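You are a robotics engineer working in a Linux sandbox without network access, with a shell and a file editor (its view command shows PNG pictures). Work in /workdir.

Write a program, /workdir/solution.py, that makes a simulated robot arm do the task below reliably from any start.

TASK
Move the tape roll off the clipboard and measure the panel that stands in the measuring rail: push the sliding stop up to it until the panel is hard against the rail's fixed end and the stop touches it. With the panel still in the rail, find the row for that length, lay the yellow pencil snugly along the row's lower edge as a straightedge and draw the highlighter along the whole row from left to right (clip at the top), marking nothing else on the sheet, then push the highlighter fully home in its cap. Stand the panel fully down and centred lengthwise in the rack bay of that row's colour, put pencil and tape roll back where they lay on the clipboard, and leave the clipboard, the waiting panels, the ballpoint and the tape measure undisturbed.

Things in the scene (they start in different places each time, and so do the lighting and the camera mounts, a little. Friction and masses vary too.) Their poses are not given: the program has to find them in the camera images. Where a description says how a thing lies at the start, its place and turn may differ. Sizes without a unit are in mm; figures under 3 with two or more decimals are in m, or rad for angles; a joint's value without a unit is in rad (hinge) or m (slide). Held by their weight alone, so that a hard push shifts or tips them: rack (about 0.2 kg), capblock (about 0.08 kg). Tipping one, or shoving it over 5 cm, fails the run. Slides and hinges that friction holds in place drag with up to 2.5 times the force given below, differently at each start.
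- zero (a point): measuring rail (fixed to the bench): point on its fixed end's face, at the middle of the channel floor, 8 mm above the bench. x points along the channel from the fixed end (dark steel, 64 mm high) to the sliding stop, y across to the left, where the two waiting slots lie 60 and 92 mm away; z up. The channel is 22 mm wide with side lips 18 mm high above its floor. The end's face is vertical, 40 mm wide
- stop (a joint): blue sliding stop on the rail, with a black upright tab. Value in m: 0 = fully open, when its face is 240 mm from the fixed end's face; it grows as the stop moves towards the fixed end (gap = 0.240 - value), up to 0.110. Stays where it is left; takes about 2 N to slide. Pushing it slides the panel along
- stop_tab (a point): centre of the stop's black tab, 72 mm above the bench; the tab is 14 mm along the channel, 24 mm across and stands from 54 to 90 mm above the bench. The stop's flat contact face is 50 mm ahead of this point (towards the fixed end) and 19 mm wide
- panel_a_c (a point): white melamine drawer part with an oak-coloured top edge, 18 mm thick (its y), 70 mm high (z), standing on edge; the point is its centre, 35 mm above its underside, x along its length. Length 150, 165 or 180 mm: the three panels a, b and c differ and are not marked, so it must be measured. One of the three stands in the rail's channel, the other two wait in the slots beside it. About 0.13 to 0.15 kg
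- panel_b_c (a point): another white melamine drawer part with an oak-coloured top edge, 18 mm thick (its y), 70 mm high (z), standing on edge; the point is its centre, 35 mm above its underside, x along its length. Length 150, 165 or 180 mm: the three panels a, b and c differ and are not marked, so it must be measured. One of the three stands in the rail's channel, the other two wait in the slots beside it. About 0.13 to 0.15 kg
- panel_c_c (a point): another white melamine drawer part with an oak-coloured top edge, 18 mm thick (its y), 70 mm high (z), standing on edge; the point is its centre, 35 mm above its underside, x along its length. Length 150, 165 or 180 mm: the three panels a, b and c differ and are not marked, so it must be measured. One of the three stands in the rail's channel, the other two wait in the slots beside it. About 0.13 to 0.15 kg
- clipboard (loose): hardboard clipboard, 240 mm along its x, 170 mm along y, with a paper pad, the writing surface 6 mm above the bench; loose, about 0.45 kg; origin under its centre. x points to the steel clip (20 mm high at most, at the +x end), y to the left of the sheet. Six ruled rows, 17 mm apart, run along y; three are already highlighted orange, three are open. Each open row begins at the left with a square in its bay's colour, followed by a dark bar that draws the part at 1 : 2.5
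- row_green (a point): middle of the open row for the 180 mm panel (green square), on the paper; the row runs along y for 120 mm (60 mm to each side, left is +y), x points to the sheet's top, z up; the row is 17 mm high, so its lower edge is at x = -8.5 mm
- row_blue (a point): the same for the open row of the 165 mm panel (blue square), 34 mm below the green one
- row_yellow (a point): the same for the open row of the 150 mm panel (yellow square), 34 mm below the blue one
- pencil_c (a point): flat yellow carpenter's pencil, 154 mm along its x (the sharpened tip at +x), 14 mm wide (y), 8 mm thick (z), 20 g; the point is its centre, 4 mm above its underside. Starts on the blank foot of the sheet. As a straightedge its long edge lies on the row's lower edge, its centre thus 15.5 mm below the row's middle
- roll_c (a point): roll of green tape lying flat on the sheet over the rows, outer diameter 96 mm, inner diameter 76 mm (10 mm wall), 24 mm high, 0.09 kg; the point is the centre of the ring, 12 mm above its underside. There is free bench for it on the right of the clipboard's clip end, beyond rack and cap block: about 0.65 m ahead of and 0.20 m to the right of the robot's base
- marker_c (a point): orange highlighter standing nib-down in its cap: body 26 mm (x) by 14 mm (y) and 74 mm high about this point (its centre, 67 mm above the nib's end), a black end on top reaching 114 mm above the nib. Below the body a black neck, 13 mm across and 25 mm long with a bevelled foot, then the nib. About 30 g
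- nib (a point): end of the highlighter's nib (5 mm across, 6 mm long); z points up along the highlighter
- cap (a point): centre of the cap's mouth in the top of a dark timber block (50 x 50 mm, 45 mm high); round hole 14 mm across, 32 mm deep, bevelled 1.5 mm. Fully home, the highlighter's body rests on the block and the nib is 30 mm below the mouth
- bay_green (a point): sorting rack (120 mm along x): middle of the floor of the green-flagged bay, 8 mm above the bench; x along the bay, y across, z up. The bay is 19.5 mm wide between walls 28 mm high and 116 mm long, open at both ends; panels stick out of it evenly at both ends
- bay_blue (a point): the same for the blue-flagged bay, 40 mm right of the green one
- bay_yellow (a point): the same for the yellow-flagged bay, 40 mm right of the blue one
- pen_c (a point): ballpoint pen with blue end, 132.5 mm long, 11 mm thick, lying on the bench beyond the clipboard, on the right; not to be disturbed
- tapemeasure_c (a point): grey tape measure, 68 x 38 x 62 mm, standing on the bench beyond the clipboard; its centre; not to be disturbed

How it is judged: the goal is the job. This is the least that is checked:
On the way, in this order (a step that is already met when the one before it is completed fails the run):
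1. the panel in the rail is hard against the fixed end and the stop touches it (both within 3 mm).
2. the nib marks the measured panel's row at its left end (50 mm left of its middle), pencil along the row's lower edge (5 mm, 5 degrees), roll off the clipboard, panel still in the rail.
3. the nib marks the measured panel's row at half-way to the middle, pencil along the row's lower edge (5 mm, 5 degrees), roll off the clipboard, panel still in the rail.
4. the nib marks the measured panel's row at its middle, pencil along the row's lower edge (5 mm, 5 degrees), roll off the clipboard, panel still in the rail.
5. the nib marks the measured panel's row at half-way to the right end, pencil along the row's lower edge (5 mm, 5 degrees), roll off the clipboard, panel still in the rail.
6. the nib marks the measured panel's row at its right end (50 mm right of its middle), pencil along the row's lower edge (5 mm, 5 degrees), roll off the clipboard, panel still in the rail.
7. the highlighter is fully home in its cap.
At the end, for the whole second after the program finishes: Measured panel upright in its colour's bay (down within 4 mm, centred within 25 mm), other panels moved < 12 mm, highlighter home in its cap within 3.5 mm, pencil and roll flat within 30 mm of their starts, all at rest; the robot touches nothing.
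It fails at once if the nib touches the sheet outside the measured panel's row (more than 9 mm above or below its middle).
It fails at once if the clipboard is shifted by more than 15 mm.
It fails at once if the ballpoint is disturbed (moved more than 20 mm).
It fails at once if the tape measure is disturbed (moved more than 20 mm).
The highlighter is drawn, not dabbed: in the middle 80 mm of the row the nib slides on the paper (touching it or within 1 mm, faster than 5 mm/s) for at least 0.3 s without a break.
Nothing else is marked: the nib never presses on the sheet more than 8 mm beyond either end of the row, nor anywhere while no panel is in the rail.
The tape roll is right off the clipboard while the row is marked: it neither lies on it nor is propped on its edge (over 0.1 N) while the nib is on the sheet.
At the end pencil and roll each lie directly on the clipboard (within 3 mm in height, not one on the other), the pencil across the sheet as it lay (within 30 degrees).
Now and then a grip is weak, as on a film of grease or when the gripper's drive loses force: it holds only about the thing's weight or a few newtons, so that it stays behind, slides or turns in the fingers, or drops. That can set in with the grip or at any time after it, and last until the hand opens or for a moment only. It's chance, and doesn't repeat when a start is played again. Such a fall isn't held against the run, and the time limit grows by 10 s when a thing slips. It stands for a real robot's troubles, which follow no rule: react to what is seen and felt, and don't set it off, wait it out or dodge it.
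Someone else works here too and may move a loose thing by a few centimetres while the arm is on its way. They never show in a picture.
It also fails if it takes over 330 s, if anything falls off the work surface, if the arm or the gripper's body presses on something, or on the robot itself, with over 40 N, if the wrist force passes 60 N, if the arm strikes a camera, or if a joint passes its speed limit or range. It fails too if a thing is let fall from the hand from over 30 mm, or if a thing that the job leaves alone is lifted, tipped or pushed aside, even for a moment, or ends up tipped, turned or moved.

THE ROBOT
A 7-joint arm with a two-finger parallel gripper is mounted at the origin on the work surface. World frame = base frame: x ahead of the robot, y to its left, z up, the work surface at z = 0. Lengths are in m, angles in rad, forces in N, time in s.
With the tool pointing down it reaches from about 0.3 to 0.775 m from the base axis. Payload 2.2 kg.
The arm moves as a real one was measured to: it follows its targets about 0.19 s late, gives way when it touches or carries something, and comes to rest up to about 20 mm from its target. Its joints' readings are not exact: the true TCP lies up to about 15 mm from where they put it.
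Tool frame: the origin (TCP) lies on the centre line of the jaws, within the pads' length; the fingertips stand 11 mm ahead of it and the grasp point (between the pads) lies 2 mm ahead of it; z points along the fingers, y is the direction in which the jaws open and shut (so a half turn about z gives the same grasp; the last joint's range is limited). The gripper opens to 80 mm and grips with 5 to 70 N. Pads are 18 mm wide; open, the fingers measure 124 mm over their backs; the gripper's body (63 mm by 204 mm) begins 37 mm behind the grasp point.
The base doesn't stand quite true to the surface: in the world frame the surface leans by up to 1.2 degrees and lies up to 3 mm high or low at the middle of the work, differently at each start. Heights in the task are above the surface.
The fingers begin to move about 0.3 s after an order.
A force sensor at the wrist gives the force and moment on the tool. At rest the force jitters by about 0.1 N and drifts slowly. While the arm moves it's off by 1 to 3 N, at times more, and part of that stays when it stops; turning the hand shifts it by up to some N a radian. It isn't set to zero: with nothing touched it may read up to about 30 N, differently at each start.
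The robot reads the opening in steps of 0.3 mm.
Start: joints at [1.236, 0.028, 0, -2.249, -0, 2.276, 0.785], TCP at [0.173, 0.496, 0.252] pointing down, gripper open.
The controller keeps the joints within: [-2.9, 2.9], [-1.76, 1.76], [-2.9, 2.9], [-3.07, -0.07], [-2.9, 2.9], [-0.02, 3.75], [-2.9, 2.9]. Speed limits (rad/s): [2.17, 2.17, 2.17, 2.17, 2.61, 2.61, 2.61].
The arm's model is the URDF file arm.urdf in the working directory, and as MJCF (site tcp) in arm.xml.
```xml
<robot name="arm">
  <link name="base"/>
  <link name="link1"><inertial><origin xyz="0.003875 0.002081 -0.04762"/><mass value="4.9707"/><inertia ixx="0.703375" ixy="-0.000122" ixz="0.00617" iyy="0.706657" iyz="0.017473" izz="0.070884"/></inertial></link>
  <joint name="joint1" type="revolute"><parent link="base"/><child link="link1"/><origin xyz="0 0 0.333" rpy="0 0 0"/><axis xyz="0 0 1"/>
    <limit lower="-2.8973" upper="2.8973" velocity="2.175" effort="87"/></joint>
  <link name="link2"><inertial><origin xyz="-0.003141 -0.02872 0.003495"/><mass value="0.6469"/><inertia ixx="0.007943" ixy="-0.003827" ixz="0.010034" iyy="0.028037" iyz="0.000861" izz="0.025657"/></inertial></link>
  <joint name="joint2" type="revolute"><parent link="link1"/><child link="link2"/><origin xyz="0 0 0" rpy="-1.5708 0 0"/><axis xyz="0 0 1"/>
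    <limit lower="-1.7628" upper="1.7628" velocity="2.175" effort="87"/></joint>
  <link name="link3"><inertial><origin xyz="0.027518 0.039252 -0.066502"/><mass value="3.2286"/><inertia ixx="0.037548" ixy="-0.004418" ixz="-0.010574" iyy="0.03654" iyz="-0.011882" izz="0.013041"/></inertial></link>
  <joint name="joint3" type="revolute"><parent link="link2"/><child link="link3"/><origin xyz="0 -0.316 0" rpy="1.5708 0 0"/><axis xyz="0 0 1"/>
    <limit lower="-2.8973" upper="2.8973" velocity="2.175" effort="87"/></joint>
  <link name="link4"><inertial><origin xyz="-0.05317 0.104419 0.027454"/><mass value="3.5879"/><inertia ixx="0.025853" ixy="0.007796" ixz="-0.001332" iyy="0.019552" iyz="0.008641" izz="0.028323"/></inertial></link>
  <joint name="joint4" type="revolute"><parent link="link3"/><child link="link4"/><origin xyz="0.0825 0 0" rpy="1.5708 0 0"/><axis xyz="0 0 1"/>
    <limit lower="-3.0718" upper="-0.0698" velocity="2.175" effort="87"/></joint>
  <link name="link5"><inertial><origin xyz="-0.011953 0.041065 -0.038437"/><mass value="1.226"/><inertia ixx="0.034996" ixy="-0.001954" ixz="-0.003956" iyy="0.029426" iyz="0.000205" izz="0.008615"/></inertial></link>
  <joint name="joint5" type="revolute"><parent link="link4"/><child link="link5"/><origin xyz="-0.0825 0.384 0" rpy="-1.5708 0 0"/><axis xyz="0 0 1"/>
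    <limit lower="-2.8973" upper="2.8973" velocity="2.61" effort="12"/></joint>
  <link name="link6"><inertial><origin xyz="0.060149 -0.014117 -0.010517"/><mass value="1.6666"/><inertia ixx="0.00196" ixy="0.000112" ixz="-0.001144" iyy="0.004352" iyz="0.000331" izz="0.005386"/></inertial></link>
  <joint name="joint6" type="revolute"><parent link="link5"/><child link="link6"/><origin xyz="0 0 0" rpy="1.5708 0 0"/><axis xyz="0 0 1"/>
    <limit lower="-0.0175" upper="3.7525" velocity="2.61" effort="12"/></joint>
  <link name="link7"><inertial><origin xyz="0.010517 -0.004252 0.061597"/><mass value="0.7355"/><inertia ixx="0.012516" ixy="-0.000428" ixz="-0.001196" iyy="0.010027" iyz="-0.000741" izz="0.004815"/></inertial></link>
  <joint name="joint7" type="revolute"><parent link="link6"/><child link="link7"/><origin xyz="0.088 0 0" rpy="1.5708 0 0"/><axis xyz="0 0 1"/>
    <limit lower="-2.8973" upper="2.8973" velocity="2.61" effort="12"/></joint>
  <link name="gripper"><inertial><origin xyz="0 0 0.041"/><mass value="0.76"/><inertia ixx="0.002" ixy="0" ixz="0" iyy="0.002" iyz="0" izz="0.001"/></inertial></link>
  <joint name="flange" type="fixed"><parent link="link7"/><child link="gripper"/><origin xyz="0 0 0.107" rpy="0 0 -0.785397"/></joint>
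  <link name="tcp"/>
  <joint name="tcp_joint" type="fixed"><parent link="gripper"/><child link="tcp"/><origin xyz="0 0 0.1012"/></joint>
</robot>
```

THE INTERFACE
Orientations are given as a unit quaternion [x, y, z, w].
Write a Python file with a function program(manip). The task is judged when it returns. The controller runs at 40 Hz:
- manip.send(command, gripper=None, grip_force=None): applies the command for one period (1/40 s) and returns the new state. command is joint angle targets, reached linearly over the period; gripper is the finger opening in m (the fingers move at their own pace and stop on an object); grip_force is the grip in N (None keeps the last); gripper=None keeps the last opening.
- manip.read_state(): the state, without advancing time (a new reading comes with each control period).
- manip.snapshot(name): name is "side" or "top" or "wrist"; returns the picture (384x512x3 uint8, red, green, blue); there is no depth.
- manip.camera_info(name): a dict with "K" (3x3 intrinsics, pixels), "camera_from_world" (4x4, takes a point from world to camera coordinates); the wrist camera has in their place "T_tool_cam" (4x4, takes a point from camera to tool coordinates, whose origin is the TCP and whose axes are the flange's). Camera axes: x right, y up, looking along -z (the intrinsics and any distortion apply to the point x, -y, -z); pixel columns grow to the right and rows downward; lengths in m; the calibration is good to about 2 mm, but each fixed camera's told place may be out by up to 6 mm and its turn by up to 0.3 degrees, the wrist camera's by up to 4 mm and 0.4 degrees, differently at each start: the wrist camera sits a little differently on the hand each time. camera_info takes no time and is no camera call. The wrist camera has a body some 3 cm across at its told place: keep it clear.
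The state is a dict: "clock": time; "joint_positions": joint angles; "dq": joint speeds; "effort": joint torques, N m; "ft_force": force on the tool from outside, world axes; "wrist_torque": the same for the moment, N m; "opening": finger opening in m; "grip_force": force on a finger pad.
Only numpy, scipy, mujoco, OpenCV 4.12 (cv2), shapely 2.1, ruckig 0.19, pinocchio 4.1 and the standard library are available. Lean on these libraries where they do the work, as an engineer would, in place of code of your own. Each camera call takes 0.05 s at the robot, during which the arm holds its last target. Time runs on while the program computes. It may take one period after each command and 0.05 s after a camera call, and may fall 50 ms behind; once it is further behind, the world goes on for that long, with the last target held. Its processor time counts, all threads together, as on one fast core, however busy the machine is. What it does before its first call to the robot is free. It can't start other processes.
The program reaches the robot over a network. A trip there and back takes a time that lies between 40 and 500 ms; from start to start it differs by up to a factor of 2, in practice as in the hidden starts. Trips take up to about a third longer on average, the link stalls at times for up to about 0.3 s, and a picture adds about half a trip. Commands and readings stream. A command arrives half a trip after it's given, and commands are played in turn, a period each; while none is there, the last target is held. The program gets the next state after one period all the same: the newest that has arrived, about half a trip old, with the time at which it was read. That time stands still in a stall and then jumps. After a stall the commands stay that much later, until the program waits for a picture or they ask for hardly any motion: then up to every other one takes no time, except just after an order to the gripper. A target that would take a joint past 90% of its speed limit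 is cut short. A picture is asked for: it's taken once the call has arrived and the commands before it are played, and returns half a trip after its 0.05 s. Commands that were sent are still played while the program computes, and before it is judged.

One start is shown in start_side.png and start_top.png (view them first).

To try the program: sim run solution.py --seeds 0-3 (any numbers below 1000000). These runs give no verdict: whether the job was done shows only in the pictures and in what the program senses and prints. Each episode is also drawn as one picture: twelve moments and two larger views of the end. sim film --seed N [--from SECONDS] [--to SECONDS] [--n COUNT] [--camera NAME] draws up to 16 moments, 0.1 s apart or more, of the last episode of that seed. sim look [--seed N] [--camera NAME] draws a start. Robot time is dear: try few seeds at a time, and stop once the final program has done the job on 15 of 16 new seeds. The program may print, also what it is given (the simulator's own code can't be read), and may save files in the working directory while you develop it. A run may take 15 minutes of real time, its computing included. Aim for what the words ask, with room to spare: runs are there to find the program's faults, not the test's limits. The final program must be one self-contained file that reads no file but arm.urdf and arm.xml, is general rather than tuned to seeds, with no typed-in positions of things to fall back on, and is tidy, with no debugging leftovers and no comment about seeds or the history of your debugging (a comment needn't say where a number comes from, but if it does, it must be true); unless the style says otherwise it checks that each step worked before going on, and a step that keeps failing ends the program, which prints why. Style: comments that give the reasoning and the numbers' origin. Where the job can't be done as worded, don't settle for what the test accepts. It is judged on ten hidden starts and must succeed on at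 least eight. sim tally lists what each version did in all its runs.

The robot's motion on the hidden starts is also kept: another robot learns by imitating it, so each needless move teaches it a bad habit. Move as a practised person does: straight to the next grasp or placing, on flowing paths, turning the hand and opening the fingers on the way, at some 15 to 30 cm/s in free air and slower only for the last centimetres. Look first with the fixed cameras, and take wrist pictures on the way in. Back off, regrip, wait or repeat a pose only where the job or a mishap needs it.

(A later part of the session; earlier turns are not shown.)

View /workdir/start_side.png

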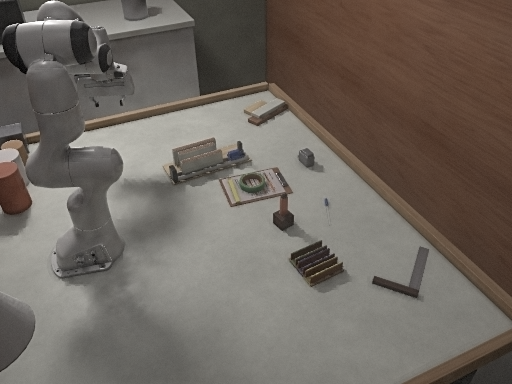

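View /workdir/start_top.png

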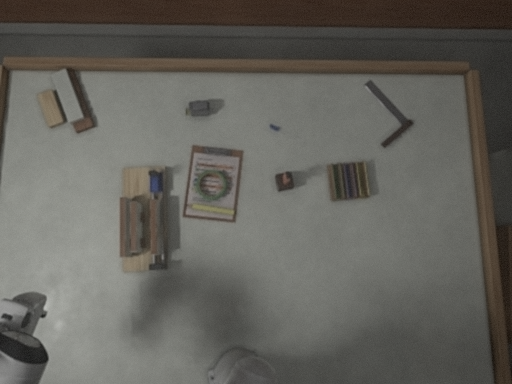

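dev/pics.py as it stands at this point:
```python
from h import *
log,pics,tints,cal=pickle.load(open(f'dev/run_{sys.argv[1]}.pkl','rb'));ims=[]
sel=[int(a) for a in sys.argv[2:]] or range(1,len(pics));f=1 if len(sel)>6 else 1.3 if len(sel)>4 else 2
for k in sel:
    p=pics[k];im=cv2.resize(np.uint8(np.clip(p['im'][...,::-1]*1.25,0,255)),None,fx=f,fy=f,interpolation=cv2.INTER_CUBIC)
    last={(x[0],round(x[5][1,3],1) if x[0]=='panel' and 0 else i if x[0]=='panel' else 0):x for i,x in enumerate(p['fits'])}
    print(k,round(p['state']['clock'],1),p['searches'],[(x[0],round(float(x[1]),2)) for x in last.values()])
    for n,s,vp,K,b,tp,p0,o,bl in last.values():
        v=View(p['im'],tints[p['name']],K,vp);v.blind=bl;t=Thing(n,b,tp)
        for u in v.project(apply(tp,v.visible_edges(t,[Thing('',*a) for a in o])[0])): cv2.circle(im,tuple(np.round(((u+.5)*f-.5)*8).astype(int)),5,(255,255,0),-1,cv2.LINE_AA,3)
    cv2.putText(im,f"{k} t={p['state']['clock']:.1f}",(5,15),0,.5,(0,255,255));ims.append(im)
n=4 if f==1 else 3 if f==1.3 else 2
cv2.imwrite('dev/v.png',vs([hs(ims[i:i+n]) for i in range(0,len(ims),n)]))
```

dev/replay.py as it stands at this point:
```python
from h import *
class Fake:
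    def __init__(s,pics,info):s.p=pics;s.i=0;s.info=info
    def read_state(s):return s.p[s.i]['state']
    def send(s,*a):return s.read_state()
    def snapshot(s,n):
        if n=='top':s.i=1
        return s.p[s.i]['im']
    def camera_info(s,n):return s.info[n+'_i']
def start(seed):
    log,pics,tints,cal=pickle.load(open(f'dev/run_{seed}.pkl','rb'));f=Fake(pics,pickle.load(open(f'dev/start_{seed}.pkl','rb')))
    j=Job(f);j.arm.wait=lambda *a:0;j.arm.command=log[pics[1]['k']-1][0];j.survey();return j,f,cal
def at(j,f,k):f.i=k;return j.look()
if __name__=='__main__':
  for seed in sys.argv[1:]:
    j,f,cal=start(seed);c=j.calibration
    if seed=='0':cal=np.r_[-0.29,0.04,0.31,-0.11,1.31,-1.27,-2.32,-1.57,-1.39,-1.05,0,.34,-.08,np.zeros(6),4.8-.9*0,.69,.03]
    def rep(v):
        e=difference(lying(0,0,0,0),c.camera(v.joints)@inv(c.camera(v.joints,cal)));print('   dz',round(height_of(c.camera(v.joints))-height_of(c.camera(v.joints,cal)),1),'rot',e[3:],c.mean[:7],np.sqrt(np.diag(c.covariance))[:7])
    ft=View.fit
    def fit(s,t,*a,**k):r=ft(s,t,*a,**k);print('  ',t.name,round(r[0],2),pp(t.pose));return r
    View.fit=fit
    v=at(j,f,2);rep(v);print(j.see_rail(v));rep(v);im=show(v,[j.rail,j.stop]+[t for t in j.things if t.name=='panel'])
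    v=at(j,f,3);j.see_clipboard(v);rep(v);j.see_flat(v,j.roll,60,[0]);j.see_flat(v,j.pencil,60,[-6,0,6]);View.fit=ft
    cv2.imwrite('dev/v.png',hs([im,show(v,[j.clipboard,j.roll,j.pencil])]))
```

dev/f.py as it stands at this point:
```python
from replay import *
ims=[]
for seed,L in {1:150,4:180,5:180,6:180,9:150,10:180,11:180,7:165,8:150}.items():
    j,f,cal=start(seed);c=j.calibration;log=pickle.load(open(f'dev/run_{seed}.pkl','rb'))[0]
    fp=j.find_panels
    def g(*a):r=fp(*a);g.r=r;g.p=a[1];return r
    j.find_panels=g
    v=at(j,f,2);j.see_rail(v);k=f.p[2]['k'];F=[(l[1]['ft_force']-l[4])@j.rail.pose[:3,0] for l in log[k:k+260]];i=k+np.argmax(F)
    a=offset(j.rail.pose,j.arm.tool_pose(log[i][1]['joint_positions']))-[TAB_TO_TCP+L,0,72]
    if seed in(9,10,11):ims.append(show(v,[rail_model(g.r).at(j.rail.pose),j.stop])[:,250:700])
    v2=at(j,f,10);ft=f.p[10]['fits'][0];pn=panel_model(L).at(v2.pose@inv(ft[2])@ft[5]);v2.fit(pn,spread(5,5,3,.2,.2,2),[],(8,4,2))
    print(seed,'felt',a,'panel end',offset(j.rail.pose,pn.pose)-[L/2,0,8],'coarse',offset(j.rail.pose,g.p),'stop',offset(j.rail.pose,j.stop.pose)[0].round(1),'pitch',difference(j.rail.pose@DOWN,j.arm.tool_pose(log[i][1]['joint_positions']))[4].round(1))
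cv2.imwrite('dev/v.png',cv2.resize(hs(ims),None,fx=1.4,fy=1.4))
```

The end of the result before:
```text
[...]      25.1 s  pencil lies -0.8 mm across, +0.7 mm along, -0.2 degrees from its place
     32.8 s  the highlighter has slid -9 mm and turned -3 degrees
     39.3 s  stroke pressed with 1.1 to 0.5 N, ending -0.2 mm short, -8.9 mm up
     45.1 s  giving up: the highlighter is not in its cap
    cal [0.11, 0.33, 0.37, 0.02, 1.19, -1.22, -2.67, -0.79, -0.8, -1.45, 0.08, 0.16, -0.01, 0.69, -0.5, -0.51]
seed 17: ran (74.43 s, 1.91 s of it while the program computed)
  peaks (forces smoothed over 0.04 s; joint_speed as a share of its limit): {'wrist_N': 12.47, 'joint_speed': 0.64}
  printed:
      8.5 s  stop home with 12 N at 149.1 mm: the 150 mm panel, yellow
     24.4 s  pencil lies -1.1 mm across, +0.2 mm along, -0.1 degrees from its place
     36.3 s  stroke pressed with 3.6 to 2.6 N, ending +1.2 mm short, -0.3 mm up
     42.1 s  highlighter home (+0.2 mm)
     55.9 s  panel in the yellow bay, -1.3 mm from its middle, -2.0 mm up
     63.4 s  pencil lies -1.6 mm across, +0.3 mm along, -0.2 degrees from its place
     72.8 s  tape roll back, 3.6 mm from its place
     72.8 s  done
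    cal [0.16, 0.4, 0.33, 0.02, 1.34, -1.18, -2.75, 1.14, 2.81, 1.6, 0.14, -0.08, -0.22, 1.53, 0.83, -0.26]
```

```bash
cd /workdir && python3 dev/pics.py 14 6 7 8 9; cp dev/v.png dev/v3.png; python3 dev/pics.py 12 6 8 9 10; cat > dev/f.py <<'E'
from replay import *
log,pics,tints,cal=pickle.load(open(f'dev/run_14.pkl','rb'))
for l in log[pics[6]['k']+50::5]:print(round(l[1]['clock'],2),pp(l[2]@DOWN),pp(l[3]@DOWN),l[1]['ft_force']-l[4],round(l[1]['opening']*1e3,1),round(l[1]['grip_force'],1))
E
python3 dev/f.py
```

View /workdir/dev/v3.png

View /workdir/dev/v.png

```text
6 28.0 [('cap block', 0.87), ('cap block', 0.82)] [('cap block', 0.62), ('highlighter', 0.55)]
7 32.8 [('clipboard', 0.73)] [('clipboard', 0.97), ('pencil', 0.99)]
8 41.2 [('cap block', 0.82)] [('cap block', 0.85)]
9 45.1 [('cap block', 0.63), ('cap block', 0.82)] [('cap block', 0.84), ('highlighter', 0.0)]
6 25.2 [('cap block', 0.77), ('cap block', 0.88)] [('cap block', 0.89), ('highlighter', 0.89)]
8 35.8 [('cap block', 0.88)] [('cap block', 0.8)]
9 39.8 [('cap block', 0.89), ('cap block', 0.89)] [('cap block', 0.91), ('highlighter', 0.85)]
10 41.2 [('cap block', 0.89), ('cap block', 0.89)] [('cap block', 0.89), ('highlighter', 0.88)]
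29.43 [ 472.93 -158.19  103.     -0.      0.    -27.75] [ 473.64 -158.16  125.8    -0.05   -0.04  -28.34] [ 0.59  0.27 -0.64] 35.9 0.0
29.52 [ 472.93 -158.19  103.     -0.      0.    -27.75] [ 473.87 -158.18  118.73   -0.06   -0.15  -28.25] [ 0.52  0.45 -0.02] 35.9 0.0
29.68 [ 472.93 -158.19  103.     -0.      0.    -27.75] [ 473.73 -157.98  107.55   -0.07   -0.16  -28.17] [ 0.26  1.   -0.44] 35.9 0.0
29.81 [ 472.93 -158.19  103.     -0.      0.    -27.75] [ 473.64 -157.9   103.98   -0.08   -0.07  -28.16] [-0.08  0.7  -0.45] 35.9 0.0
29.93 [ 472.93 -158.19  103.     -0.      0.    -27.75] [ 473.65 -157.92  103.17   -0.09   -0.    -28.16] [-0.13  0.18 -0.16] 35.9 0.0
30.05 [ 472.93 -158.19  103.     -0.      0.    -27.75] [ 473.8  -157.95  103.05   -0.1     0.    -28.15] [-0.04  0.39 -0.44] 35.6 0.0
30.18 [ 472.93 -158.19  103.     -0.      0.    -27.75] [ 473.94 -158.02  103.15   -0.09   -0.02  -28.16] [-0.26  0.15 -0.19] 26.0 0.0
30.28 [ 472.93 -158.19  103.     -0.      0.    -27.75] [ 473.97 -158.02  103.15   -0.09   -0.02  -28.16] [ 0.28  0.36 -0.26] 15.3 0.2
30.43 [ 472.93 -158.19  105.15   -0.      0.    -27.75] [ 473.97 -158.03  103.13   -0.09   -0.02  -28.15] [-0.28  0.29 -0.13] 13.8 45.0
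30.55 [ 472.93 -158.19  118.77   -0.      0.    -27.75] [ 473.96 -158.03  103.13   -0.09   -0.02  -28.15] [-0.03  0.29 -0.45] 13.8 45.0
30.65 [ 473.01 -157.91  137.58   -0.      0.    -27.73] [ 474.17 -158.12  103.28   -0.09   -0.04  -28.16] [ 0.06  0.   -1.05] 13.8 45.0
30.8 [ 474.25 -153.74  147.57   -0.      0.    -27.35] [ 474.63 -158.4   112.48   -0.11   -0.07  -28.15] [ 0.6  -0.98 -2.39] 13.8 45.0
30.92 [ 477.89 -141.55  148.18   -0.      0.    -26.24] [ 474.09 -158.37  129.8    -0.11    0.08  -27.93] [ 0.61  0.32 -0.  ] 13.8 45.0
31.04 [ 484.39 -119.72  148.18   -0.      0.    -24.27] [ 474.27 -155.93  144.53   -0.11    0.16  -27.63] [-0.34 -1.2   1.11] 13.8 45.0
31.18 [493.64 -88.7  148.18  -0.     0.   -21.45] [ 477.58 -145.97  148.63   -0.06    0.07  -26.6 ] [-1.02 -0.59  0.98] 13.8 45.0
31.28 [505.02 -50.52 148.18  -0.     0.   -17.99] [ 482.24 -130.1   148.99   -0.05    0.03  -25.1 ] [-1.1   0.59 -1.28] 13.8 45.0
31.43 [517.61  -8.26 148.18  -0.    -0.   -14.16] [491.68 -96.32 148.87  -0.05  -0.01 -22.02] [-0.39  0.22 -0.83] 13.8 45.0
31.55 [530.34  34.42 148.18  -0.     0.   -10.3 ] [501.64 -62.31 148.47  -0.05  -0.01 -18.95] [-1.24 -0.05 -0.43] 13.8 45.0
31.68 [542.08  73.83 148.18  -0.     0.    -6.72] [513.85 -21.09 148.29  -0.06  -0.01 -15.23] [-0.28 -0.17 -0.78] 13.8 45.0
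31.79 [551.87 106.69 148.18  -0.     0.    -3.75] [525.75  18.88 148.43  -0.06  -0.02 -11.63] [-1.3  -0.03 -2.81] 13.8 45.0
31.92 [559.03 130.7  148.18  -0.     0.    -1.57] [537.86  59.72 148.68  -0.06  -0.02  -7.96] [-0.19  1.2  -1.14] 13.8 45.0
31.92 [563.3  145.01 146.71  -0.     0.    -0.27] [537.86  59.72 148.68  -0.06  -0.02  -7.96] [-0.19  1.2  -1.14] 13.8 45.0
32.17 [565.   150.72 135.39  -0.     0.     0.24] [556.5  122.39 149.03  -0.06  -0.02  -2.33] [ 0.39  1.23 -0.83] 13.8 45.0
32.28 [565.21 151.41 126.52  -0.     0.     0.31] [560.93 136.03 148.43  -0.09   0.01  -1.15] [ 0.02  0.72 -1.66] 13.8 45.0
32.42 [565.21 151.41 126.17  -0.     0.     0.31] [563.98 143.31 146.45  -0.16   0.08  -0.45] [0.31 1.16 1.12] 13.8 45.0
32.97 [563.96 150.8  125.8   -0.13   0.25   0.36] [563.77 150.89 126.87  -0.24   0.14   0.4 ] [ 0.38 -0.77 -1.15] 13.8 45.0
33.1 [563.59 151.21 116.99  -0.05   2.03   0.39] [563.75 150.91 126.83  -0.24   0.15   0.4 ] [ 0.13 -0.69 -1.27] 13.8 45.0
33.23 [563.34 151.48 110.89  -0.     3.21   0.42] [563.98 150.99 125.1   -0.28   0.29   0.4 ] [ 0.45 -1.13  0.17] 13.8 45.0
33.35 [563.34 151.48 109.18  -0.     3.21   0.42] [562.75 151.48 115.52  -0.26   2.3    0.35] [-0.53 -0.84 -2.4 ] 13.8 45.0
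33.48 [563.34 151.48 106.25  -0.     3.21   0.42] [563.21 151.91 111.75  -0.12   3.17   0.41] [ 0.49 -0.63 -0.68] 13.8 45.0
33.57 [563.34 151.48 103.5   -0.     3.21   0.42] [563.26 151.79 111.    -0.1    3.22   0.39] [-0.41 -0.91 -0.8 ] 13.8 45.0
33.73 [563.34 151.48 102.22  -0.     3.21   0.42] [563.44 151.59 107.4   -0.07   3.16   0.37] [ 0.12 -0.49 -1.03] 13.8 45.0
33.84 [563.34 151.48 102.13  -0.     3.21   0.42] [563.38 151.6  104.67  -0.07   3.15   0.37] [-0.06 -0.97 -1.5 ] 13.8 45.0
33.98 [563.34 151.48 102.13  -0.     3.21   0.42] [563.31 151.59 103.17  -0.07   3.16   0.37] [ 0.17 -0.83 -1.08] 13.8 45.0
34.1 [563.34 151.48 102.13  -0.     3.21   0.42] [563.16 151.57 102.74  -0.08   3.19   0.36] [-0.01 -0.52 -0.37] 13.8 45.0
34.22 [563.34 151.48 102.13  -0.     3.21   0.42] [562.6  151.45 101.13  -0.11   3.32   0.36] [ 0.16 -0.22 -1.18] 13.8 45.0
34.33 [563.34 151.48 102.13  -0.     3.21   0.42] [562.27 151.36  99.75  -0.13   3.4    0.36] [ 0.25 -0.58 -1.14] 13.8 45.0
34.47 [563.34 151.48 102.13  -0.     3.21   0.42] [562.11 151.34  99.1   -0.14   3.43   0.36] [ 0.29 -0.59 -0.77] 13.8 45.0
34.59 [563.34 151.48 101.49  -0.     3.21   0.42] [562.19 151.35  99.17  -0.14   3.42   0.36] [ 0.62 -0.72 -0.54] 13.8 45.0
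34.73 [563.34 151.48 100.14  -0.     3.21   0.42] [562.29 151.35  99.23  -0.13   3.41   0.36] [ 0.44 -0.66 -0.76] 13.8 45.0
34.85 [563.34 151.48 100.13  -0.     3.21   0.42] [562.2  151.36  98.39  -0.14   3.42   0.36] [ 0.39 -0.84 -1.44] 13.8 45.0
34.98 [563.34 151.48 100.13  -0.     3.21   0.42] [562.23 151.37  97.6   -0.13   3.4    0.36] [ 0.26 -0.82 -0.96] 13.8 45.0
35.1 [563.34 151.48  99.49  -0.     3.21   0.42] [562.25 151.4   97.63  -0.13   3.4    0.36] [ 0.43 -0.65 -0.89] 13.8 45.0
35.23 [563.34 151.48  98.14  -0.     3.21   0.42] [562.24 151.38  97.6   -0.13   3.4    0.36] [ 0.27 -0.88 -0.92] 13.8 45.0
35.35 [563.34 151.48  98.13  -0.     3.21   0.42] [562.17 151.35  96.72  -0.13   3.42   0.36] [ 0.32 -0.69 -1.05] 13.8 45.0
35.48 [563.34 151.48  98.13  -0.     3.21   0.42] [562.18 151.38  95.7   -0.13   3.4    0.36] [ 0.33 -0.92 -0.91] 13.8 45.0
35.6 [563.34 151.48  97.49  -0.     3.21   0.42] [562.18 151.38  95.69  -0.13   3.4    0.36] [ 0.23 -0.64 -0.79] 13.8 45.0
35.73 [563.34 151.48  96.14  -0.     3.21   0.42] [562.15 151.42  95.65  -0.13   3.4    0.37] [-0.01 -0.95 -0.6 ] 13.8 45.0
35.86 [563.34 151.48  96.13  -0.     3.21   0.42] [562.02 151.37  94.51  -0.14   3.44   0.36] [-0.18 -0.95 -0.83] 13.8 45.0
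35.98 [563.34 151.48  96.13  -0.     3.21   0.42] [562.57 151.47  94.41  -0.12   3.37   0.36] [-0.2  -0.87 -0.65] 13.8 45.0
36.11 [563.34 151.48  96.01  -0.     3.21   0.42] [562.69 151.49  94.43  -0.12   3.36   0.36] [-0.04 -0.72 -0.52] 13.8 45.0
36.23 [563.34 151.48  94.45  -0.     3.21   0.42] [562.73 151.51  94.4   -0.11   3.35   0.36] [-0.15 -0.78 -0.28] 13.8 45.0
36.35 [563.34 151.48  94.13  -0.     3.21   0.42] [562.73 151.52  94.18  -0.11   3.35   0.36] [-0.24 -0.61  2.29] 13.8 45.0
36.45 [563.34 151.48  94.13  -0.     3.21   0.42] [562.89 151.54  94.22  -0.11   3.32   0.36] [-0.76 -0.9   1.08] 13.8 45.0
36.59 [563.34 151.48  94.13  -0.     3.21   0.42] [562.92 151.57  94.25  -0.1    3.32   0.36] [-0.56 -0.79  0.76] 13.8 45.0
36.73 [563.34 151.12  94.13  -0.     3.21   0.42] [562.93 151.58  94.27  -0.1    3.32   0.36] [-0.79 -0.75  0.98] 13.8 45.0
36.85 [563.35 149.8   94.13  -0.     3.21   0.42] [562.93 151.53  94.24  -0.11   3.32   0.36] [-0.35 -0.55  0.84] 13.8 45.0
36.98 [563.37 147.08  94.13  -0.     3.21   0.42] [562.99 151.32  94.26  -0.09   3.32   0.36] [-0.7  -0.11  0.91] 13.8 45.0
37.09 [563.4  142.73  94.13  -0.     3.21   0.42] [562.99 150.62  94.27  -0.08   3.3    0.41] [ 0.3  -0.03  0.56] 13.8 45.0
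37.23 [563.44 136.68  94.13  -0.     3.21   0.42] [563.06 147.96  94.24  -0.05   3.24   0.43] [0.22 0.26 0.46] 13.8 45.0
37.34 [563.49 129.01  94.13  -0.     3.21   0.42] [563.18 143.89  94.23  -0.04   3.23   0.44] [ 0.6  -0.16  0.31] 13.8 45.0
37.48 [563.55 119.94  94.13  -0.     3.21   0.42] [563.34 137.27  94.24  -0.04   3.22   0.44] [-0.14  0.2   1.22] 13.8 45.0
37.6 [563.61 109.77  94.13  -0.     3.21   0.42] [563.44 129.52  94.23  -0.04   3.22   0.43] [ 0.47 -0.04  0.45] 13.8 45.0
37.73 [563.69  98.86  94.13  -0.     3.21   0.42] [563.52 120.08  94.22  -0.04   3.22   0.43] [ 0.64 -0.5   0.4 ] 13.8 45.0
37.84 [563.76  87.64  94.13  -0.     3.21   0.42] [563.57 111.46  94.23  -0.04   3.22   0.44] [ 0.22 -0.34  0.89] 13.8 45.0
37.98 [563.83  76.54  94.13  -0.     3.21   0.42] [563.67  99.88  94.23  -0.04   3.22   0.44] [ 1.47 -0.47  1.5 ] 13.8 45.0
38.09 [563.9   65.99  94.13  -0.     3.21   0.42] [563.76  89.35  94.23  -0.03   3.22   0.44] [ 1.15 -0.03  0.38] 13.8 45.0
38.22 [563.96  56.38  94.13  -0.     3.21   0.42] [563.82  78.23  94.2   -0.03   3.23   0.45] [ 0.59 -0.77  0.71] 13.8 45.0
38.35 [564.02  48.05  94.13  -0.     3.21   0.42] [563.9   67.    94.2   -0.03   3.23   0.45] [-0.66 -0.19  0.9 ] 13.8 45.0
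38.48 [564.06  41.26  94.13  -0.     3.21   0.42] [563.96  56.86  94.21  -0.03   3.23   0.45] [ 0.83 -0.07  0.31] 13.8 45.0
38.59 [564.1   36.14  94.13  -0.     3.21   0.42] [564.    49.73  94.2   -0.03   3.24   0.46] [0.5  0.53 0.26] 13.8 45.0
38.73 [564.12  32.7   94.13  -0.     3.21   0.42] [564.05  42.45  94.21  -0.03   3.24   0.46] [ 0.69 -0.13  0.68] 13.8 45.0
38.84 [564.13  30.79  94.13  -0.     3.21   0.42] [564.07  37.7   94.2   -0.03   3.24   0.46] [ 0.36 -0.09  0.95] 13.8 45.0
38.98 [564.14  30.07  94.13  -0.     3.21   0.42] [564.1   34.02  94.21  -0.03   3.24   0.46] [-0.02 -0.6   0.27] 13.8 45.0
39.1 [564.14  29.99  94.13  -0.     3.21   0.42] [564.1   32.16  94.2   -0.03   3.25   0.46] [ 0.27 -0.6   0.41] 13.8 45.0
39.23 [564.14  29.99  94.13  -0.     3.21   0.42] [564.1   31.48  94.2   -0.03   3.25   0.46] [ 0.01 -0.3   0.74] 13.8 45.0
39.35 [564.14  29.99  94.99  -0.     3.21   0.42] [564.11  31.38  94.2   -0.03   3.25   0.45] [ 0.36 -0.28  0.65] 13.8 45.0
39.48 [564.14  29.99 105.66  -0.     3.21   0.42] [564.1   31.37  94.2   -0.03   3.25   0.45] [ 0.15 -0.12  0.6 ] 13.8 45.0
39.61 [564.14  29.99 126.97  -0.     3.21   0.42] [564.76  31.07  96.48  -0.04   3.04   0.46] [ 0.69 -0.69 -2.24] 13.8 45.0
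39.73 [563.86  29.43 147.54  -0.     3.21   0.42] [564.89  30.55 107.95  -0.07   3.07   0.43] [ 0.7  -1.11 -1.55] 13.8 45.0
39.85 [560.31  22.12 157.08  -0.     3.21   0.42] [564.53  30.31 128.59  -0.08   3.2    0.4 ] [ 0.46 -0.81  0.07] 13.8 45.0
39.98 [550.98   2.96 158.56  -0.     3.21   0.42] [563.57  29.85 147.76  -0.09   3.32   0.38] [-0.95 -0.02  0.83] 13.8 45.0
40.1 [536.2  -27.39 160.17  -0.     3.21   0.42] [560.46  22.96 156.98  -0.07   3.33   0.35] [ 0.77  0.73 -0.49] 13.8 45.0
40.23 [518.23 -64.31 162.13  -0.     3.21   0.42] [550.7    2.35 159.01  -0.09   3.43   0.32] [-0.85 -0.98 -1.08] 13.8 45.0
40.33 [ 500.27 -101.21  164.09   -0.      3.21    0.42] [538.42 -24.45 160.36  -0.1    3.28   0.32] [-0.78  1.56 -1.34] 13.8 45.0
40.48 [ 485.52 -131.49  165.7    -0.      3.21    0.42] [518.14 -65.98 162.12  -0.09   3.24   0.36] [-1.66 -0.48  0.05] 13.8 45.0
40.59 [ 476.23 -150.58  166.71   -0.      3.21    0.42] [501.32 -99.9  163.79  -0.07   3.24   0.41] [-2.33 -0.95 -0.31] 13.8 45.0
40.73 [ 472.71 -157.81  167.1    -0.      3.21    0.42] [ 485.57 -131.69  165.59   -0.05    3.23    0.48] [-0.04 -2.59 -1.79] 13.8 45.0
40.85 [ 472.44 -158.35  167.13   -0.      3.21    0.42] [ 476.42 -150.22  166.78   -0.05    3.23    0.51] [-1.19 -2.15 -1.35] 13.8 45.0
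40.98 [ 472.44 -158.35  167.13   -0.      3.21    0.42] [ 472.98 -157.35  167.34   -0.05    3.22    0.5 ] [-0.26 -1.45 -0.51] 13.8 45.0
41.32 [ 473.39 -158.82  164.13    0.02    3.21    0.41] [ 472.44 -158.47  167.18   -0.03    3.21    0.44] [ 0.74  1.04 -0.18] 13.8 45.0
41.43 [ 477.09 -160.04  154.74    0.01    3.21    0.41] [ 472.43 -158.47  167.16   -0.03    3.21    0.44] [ 0.7   0.93 -0.44] 13.8 45.0
41.58 [ 479.84 -160.96  147.71    0.      3.21    0.42] [ 473.35 -158.72  164.04   -0.04    3.15    0.46] [-0.18  0.58  1.15] 13.8 45.0
41.69 [ 480.08 -161.04  146.57   -0.      3.21    0.42] [ 477.11 -159.84  155.28   -0.06    3.09    0.45] [ 1.01 -0.27 -0.81] 13.8 45.0
41.82 [ 480.08 -161.04  144.78   -0.      3.21    0.42] [ 480.08 -160.79  148.81   -0.07    3.07    0.44] [ 1.51  0.9  -0.54] 13.8 45.0
41.95 [ 480.08 -161.04  141.52   -0.      3.21    0.42] [ 480.51 -160.98  146.68   -0.04    3.15    0.44] [ 0.73  0.28 -0.22] 13.8 45.0
42.08 [ 480.08 -161.04  136.98   -0.      3.21    0.42] [ 480.45 -160.96  144.25   -0.02    3.21    0.43] [0.13 0.65 0.15] 13.8 45.0
42.2 [ 480.08 -161.04  131.6    -0.      3.21    0.42] [ 480.38 -160.96  140.89   -0.02    3.23    0.43] [ 0.52  0.48 -0.01] 13.8 45.0
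42.33 [ 480.08 -161.04  126.01   -0.      3.21    0.42] [ 480.31 -160.94  136.43   -0.02    3.22    0.43] [0.86 0.09 0.39] 13.8 45.0
42.44 [ 480.08 -161.04  120.89   -0.      3.21    0.42] [ 480.3  -160.93  131.54   -0.02    3.21    0.43] [0.99 0.99 0.01] 13.8 45.0
42.58 [ 480.08 -161.04  116.79   -0.      3.21    0.42] [ 480.73 -161.1   126.48   -0.07    3.08    0.43] [-1.66  1.61  7.6 ] 13.8 45.0
42.7 [ 480.08 -161.04  114.94   -0.      3.21    0.42] [ 481.44 -161.49  126.77   -0.15    2.88    0.43] [-1.02  1.16  6.8 ] 13.8 45.0
42.83 [ 480.08 -161.04  114.76   -0.      3.21    0.42] [ 481.53 -161.53  126.8    -0.16    2.86    0.42] [-1.17  1.42  7.03] 13.8 45.0
42.95 [ 480.08 -161.04  114.76   -0.      3.21    0.42] [ 481.55 -161.52  126.79   -0.16    2.85    0.42] [-1.42  1.53  7.16] 13.8 45.0
43.05 [ 480.08 -161.04  114.76   -0.      3.21    0.42] [ 481.49 -161.52  126.68   -0.16    2.87    0.42] [-1.85  2.07  9.78] 13.8 45.0
43.2 [ 480.08 -161.04  114.76   -0.      3.21    0.42] [ 481.44 -161.48  126.55   -0.16    2.88    0.42] [-1.98  1.67 12.32] 13.8 45.0
43.33 [ 480.08 -161.04  114.76   -0.      3.21    0.42] [ 481.39 -161.5   126.47   -0.15    2.89    0.42] [-1.91  1.59 14.06] 13.8 45.0
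43.45 [ 480.08 -161.04  114.76   -0.      3.21    0.42] [ 481.4  -161.47  126.45   -0.15    2.89    0.42] [-1.69  1.66 13.84] 13.8 45.0
43.58 [ 480.08 -161.04  114.76   -0.      3.21    0.42] [ 481.45 -161.52  126.5    -0.16    2.88    0.42] [-1.76  1.82 12.86] 13.8 45.0
43.7 [ 480.08 -161.04  114.76   -0.      3.21    0.42] [ 481.59 -161.56  126.61   -0.16    2.87    0.42] [-2.09  2.   10.92] 13.8 45.0
43.83 [ 480.08 -161.04  114.76   -0.      3.21    0.42] [ 481.79 -161.62  126.35   -0.18    2.83    0.42] [0.81 0.25 0.84] 15.3 0.0
43.95 [ 480.08 -161.04  115.     -0.      3.21    0.42] [ 481.36 -161.4   121.32   -0.13    2.95    0.43] [ 0.4   0.87 -0.71] 25.5 0.0
44.08 [ 480.08 -161.04  122.57   -0.      3.21    0.42] [ 480.61 -161.08  115.86   -0.05    3.14    0.43] [-0.62  1.42  7.96] 34.8 0.0
44.19 [ 480.08 -161.04  142.8    -0.      3.21    0.42] [ 482.04 -161.57  116.41   -0.12    2.94    0.43] [ 0.19  0.59 -0.22] 35.9 0.0
44.32 [ 480.08 -161.04  168.45   -0.      3.21    0.42] [ 482.21 -161.78  121.38   -0.14    2.95    0.41] [ 0.27  0.73 -0.97] 35.9 0.0
44.43 [ 480.08 -161.04  187.92   -0.      3.21    0.42] [ 481.15 -161.71  138.2    -0.08    3.17    0.36] [ 1.13  1.04 -0.83] 35.9 0.0
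44.58 [ 480.08 -161.04  194.62   -0.      3.21    0.42] [ 480.42 -161.28  167.02   -0.04    3.3     0.36] [-0.53  1.46 -0.69] 35.9 0.0
44.68 [ 480.08 -161.04  194.76   -0.      3.21    0.42] [ 480.29 -161.05  185.1    -0.03    3.34    0.36] [ 0.17 -0.34  0.32] 35.9 0.0
```

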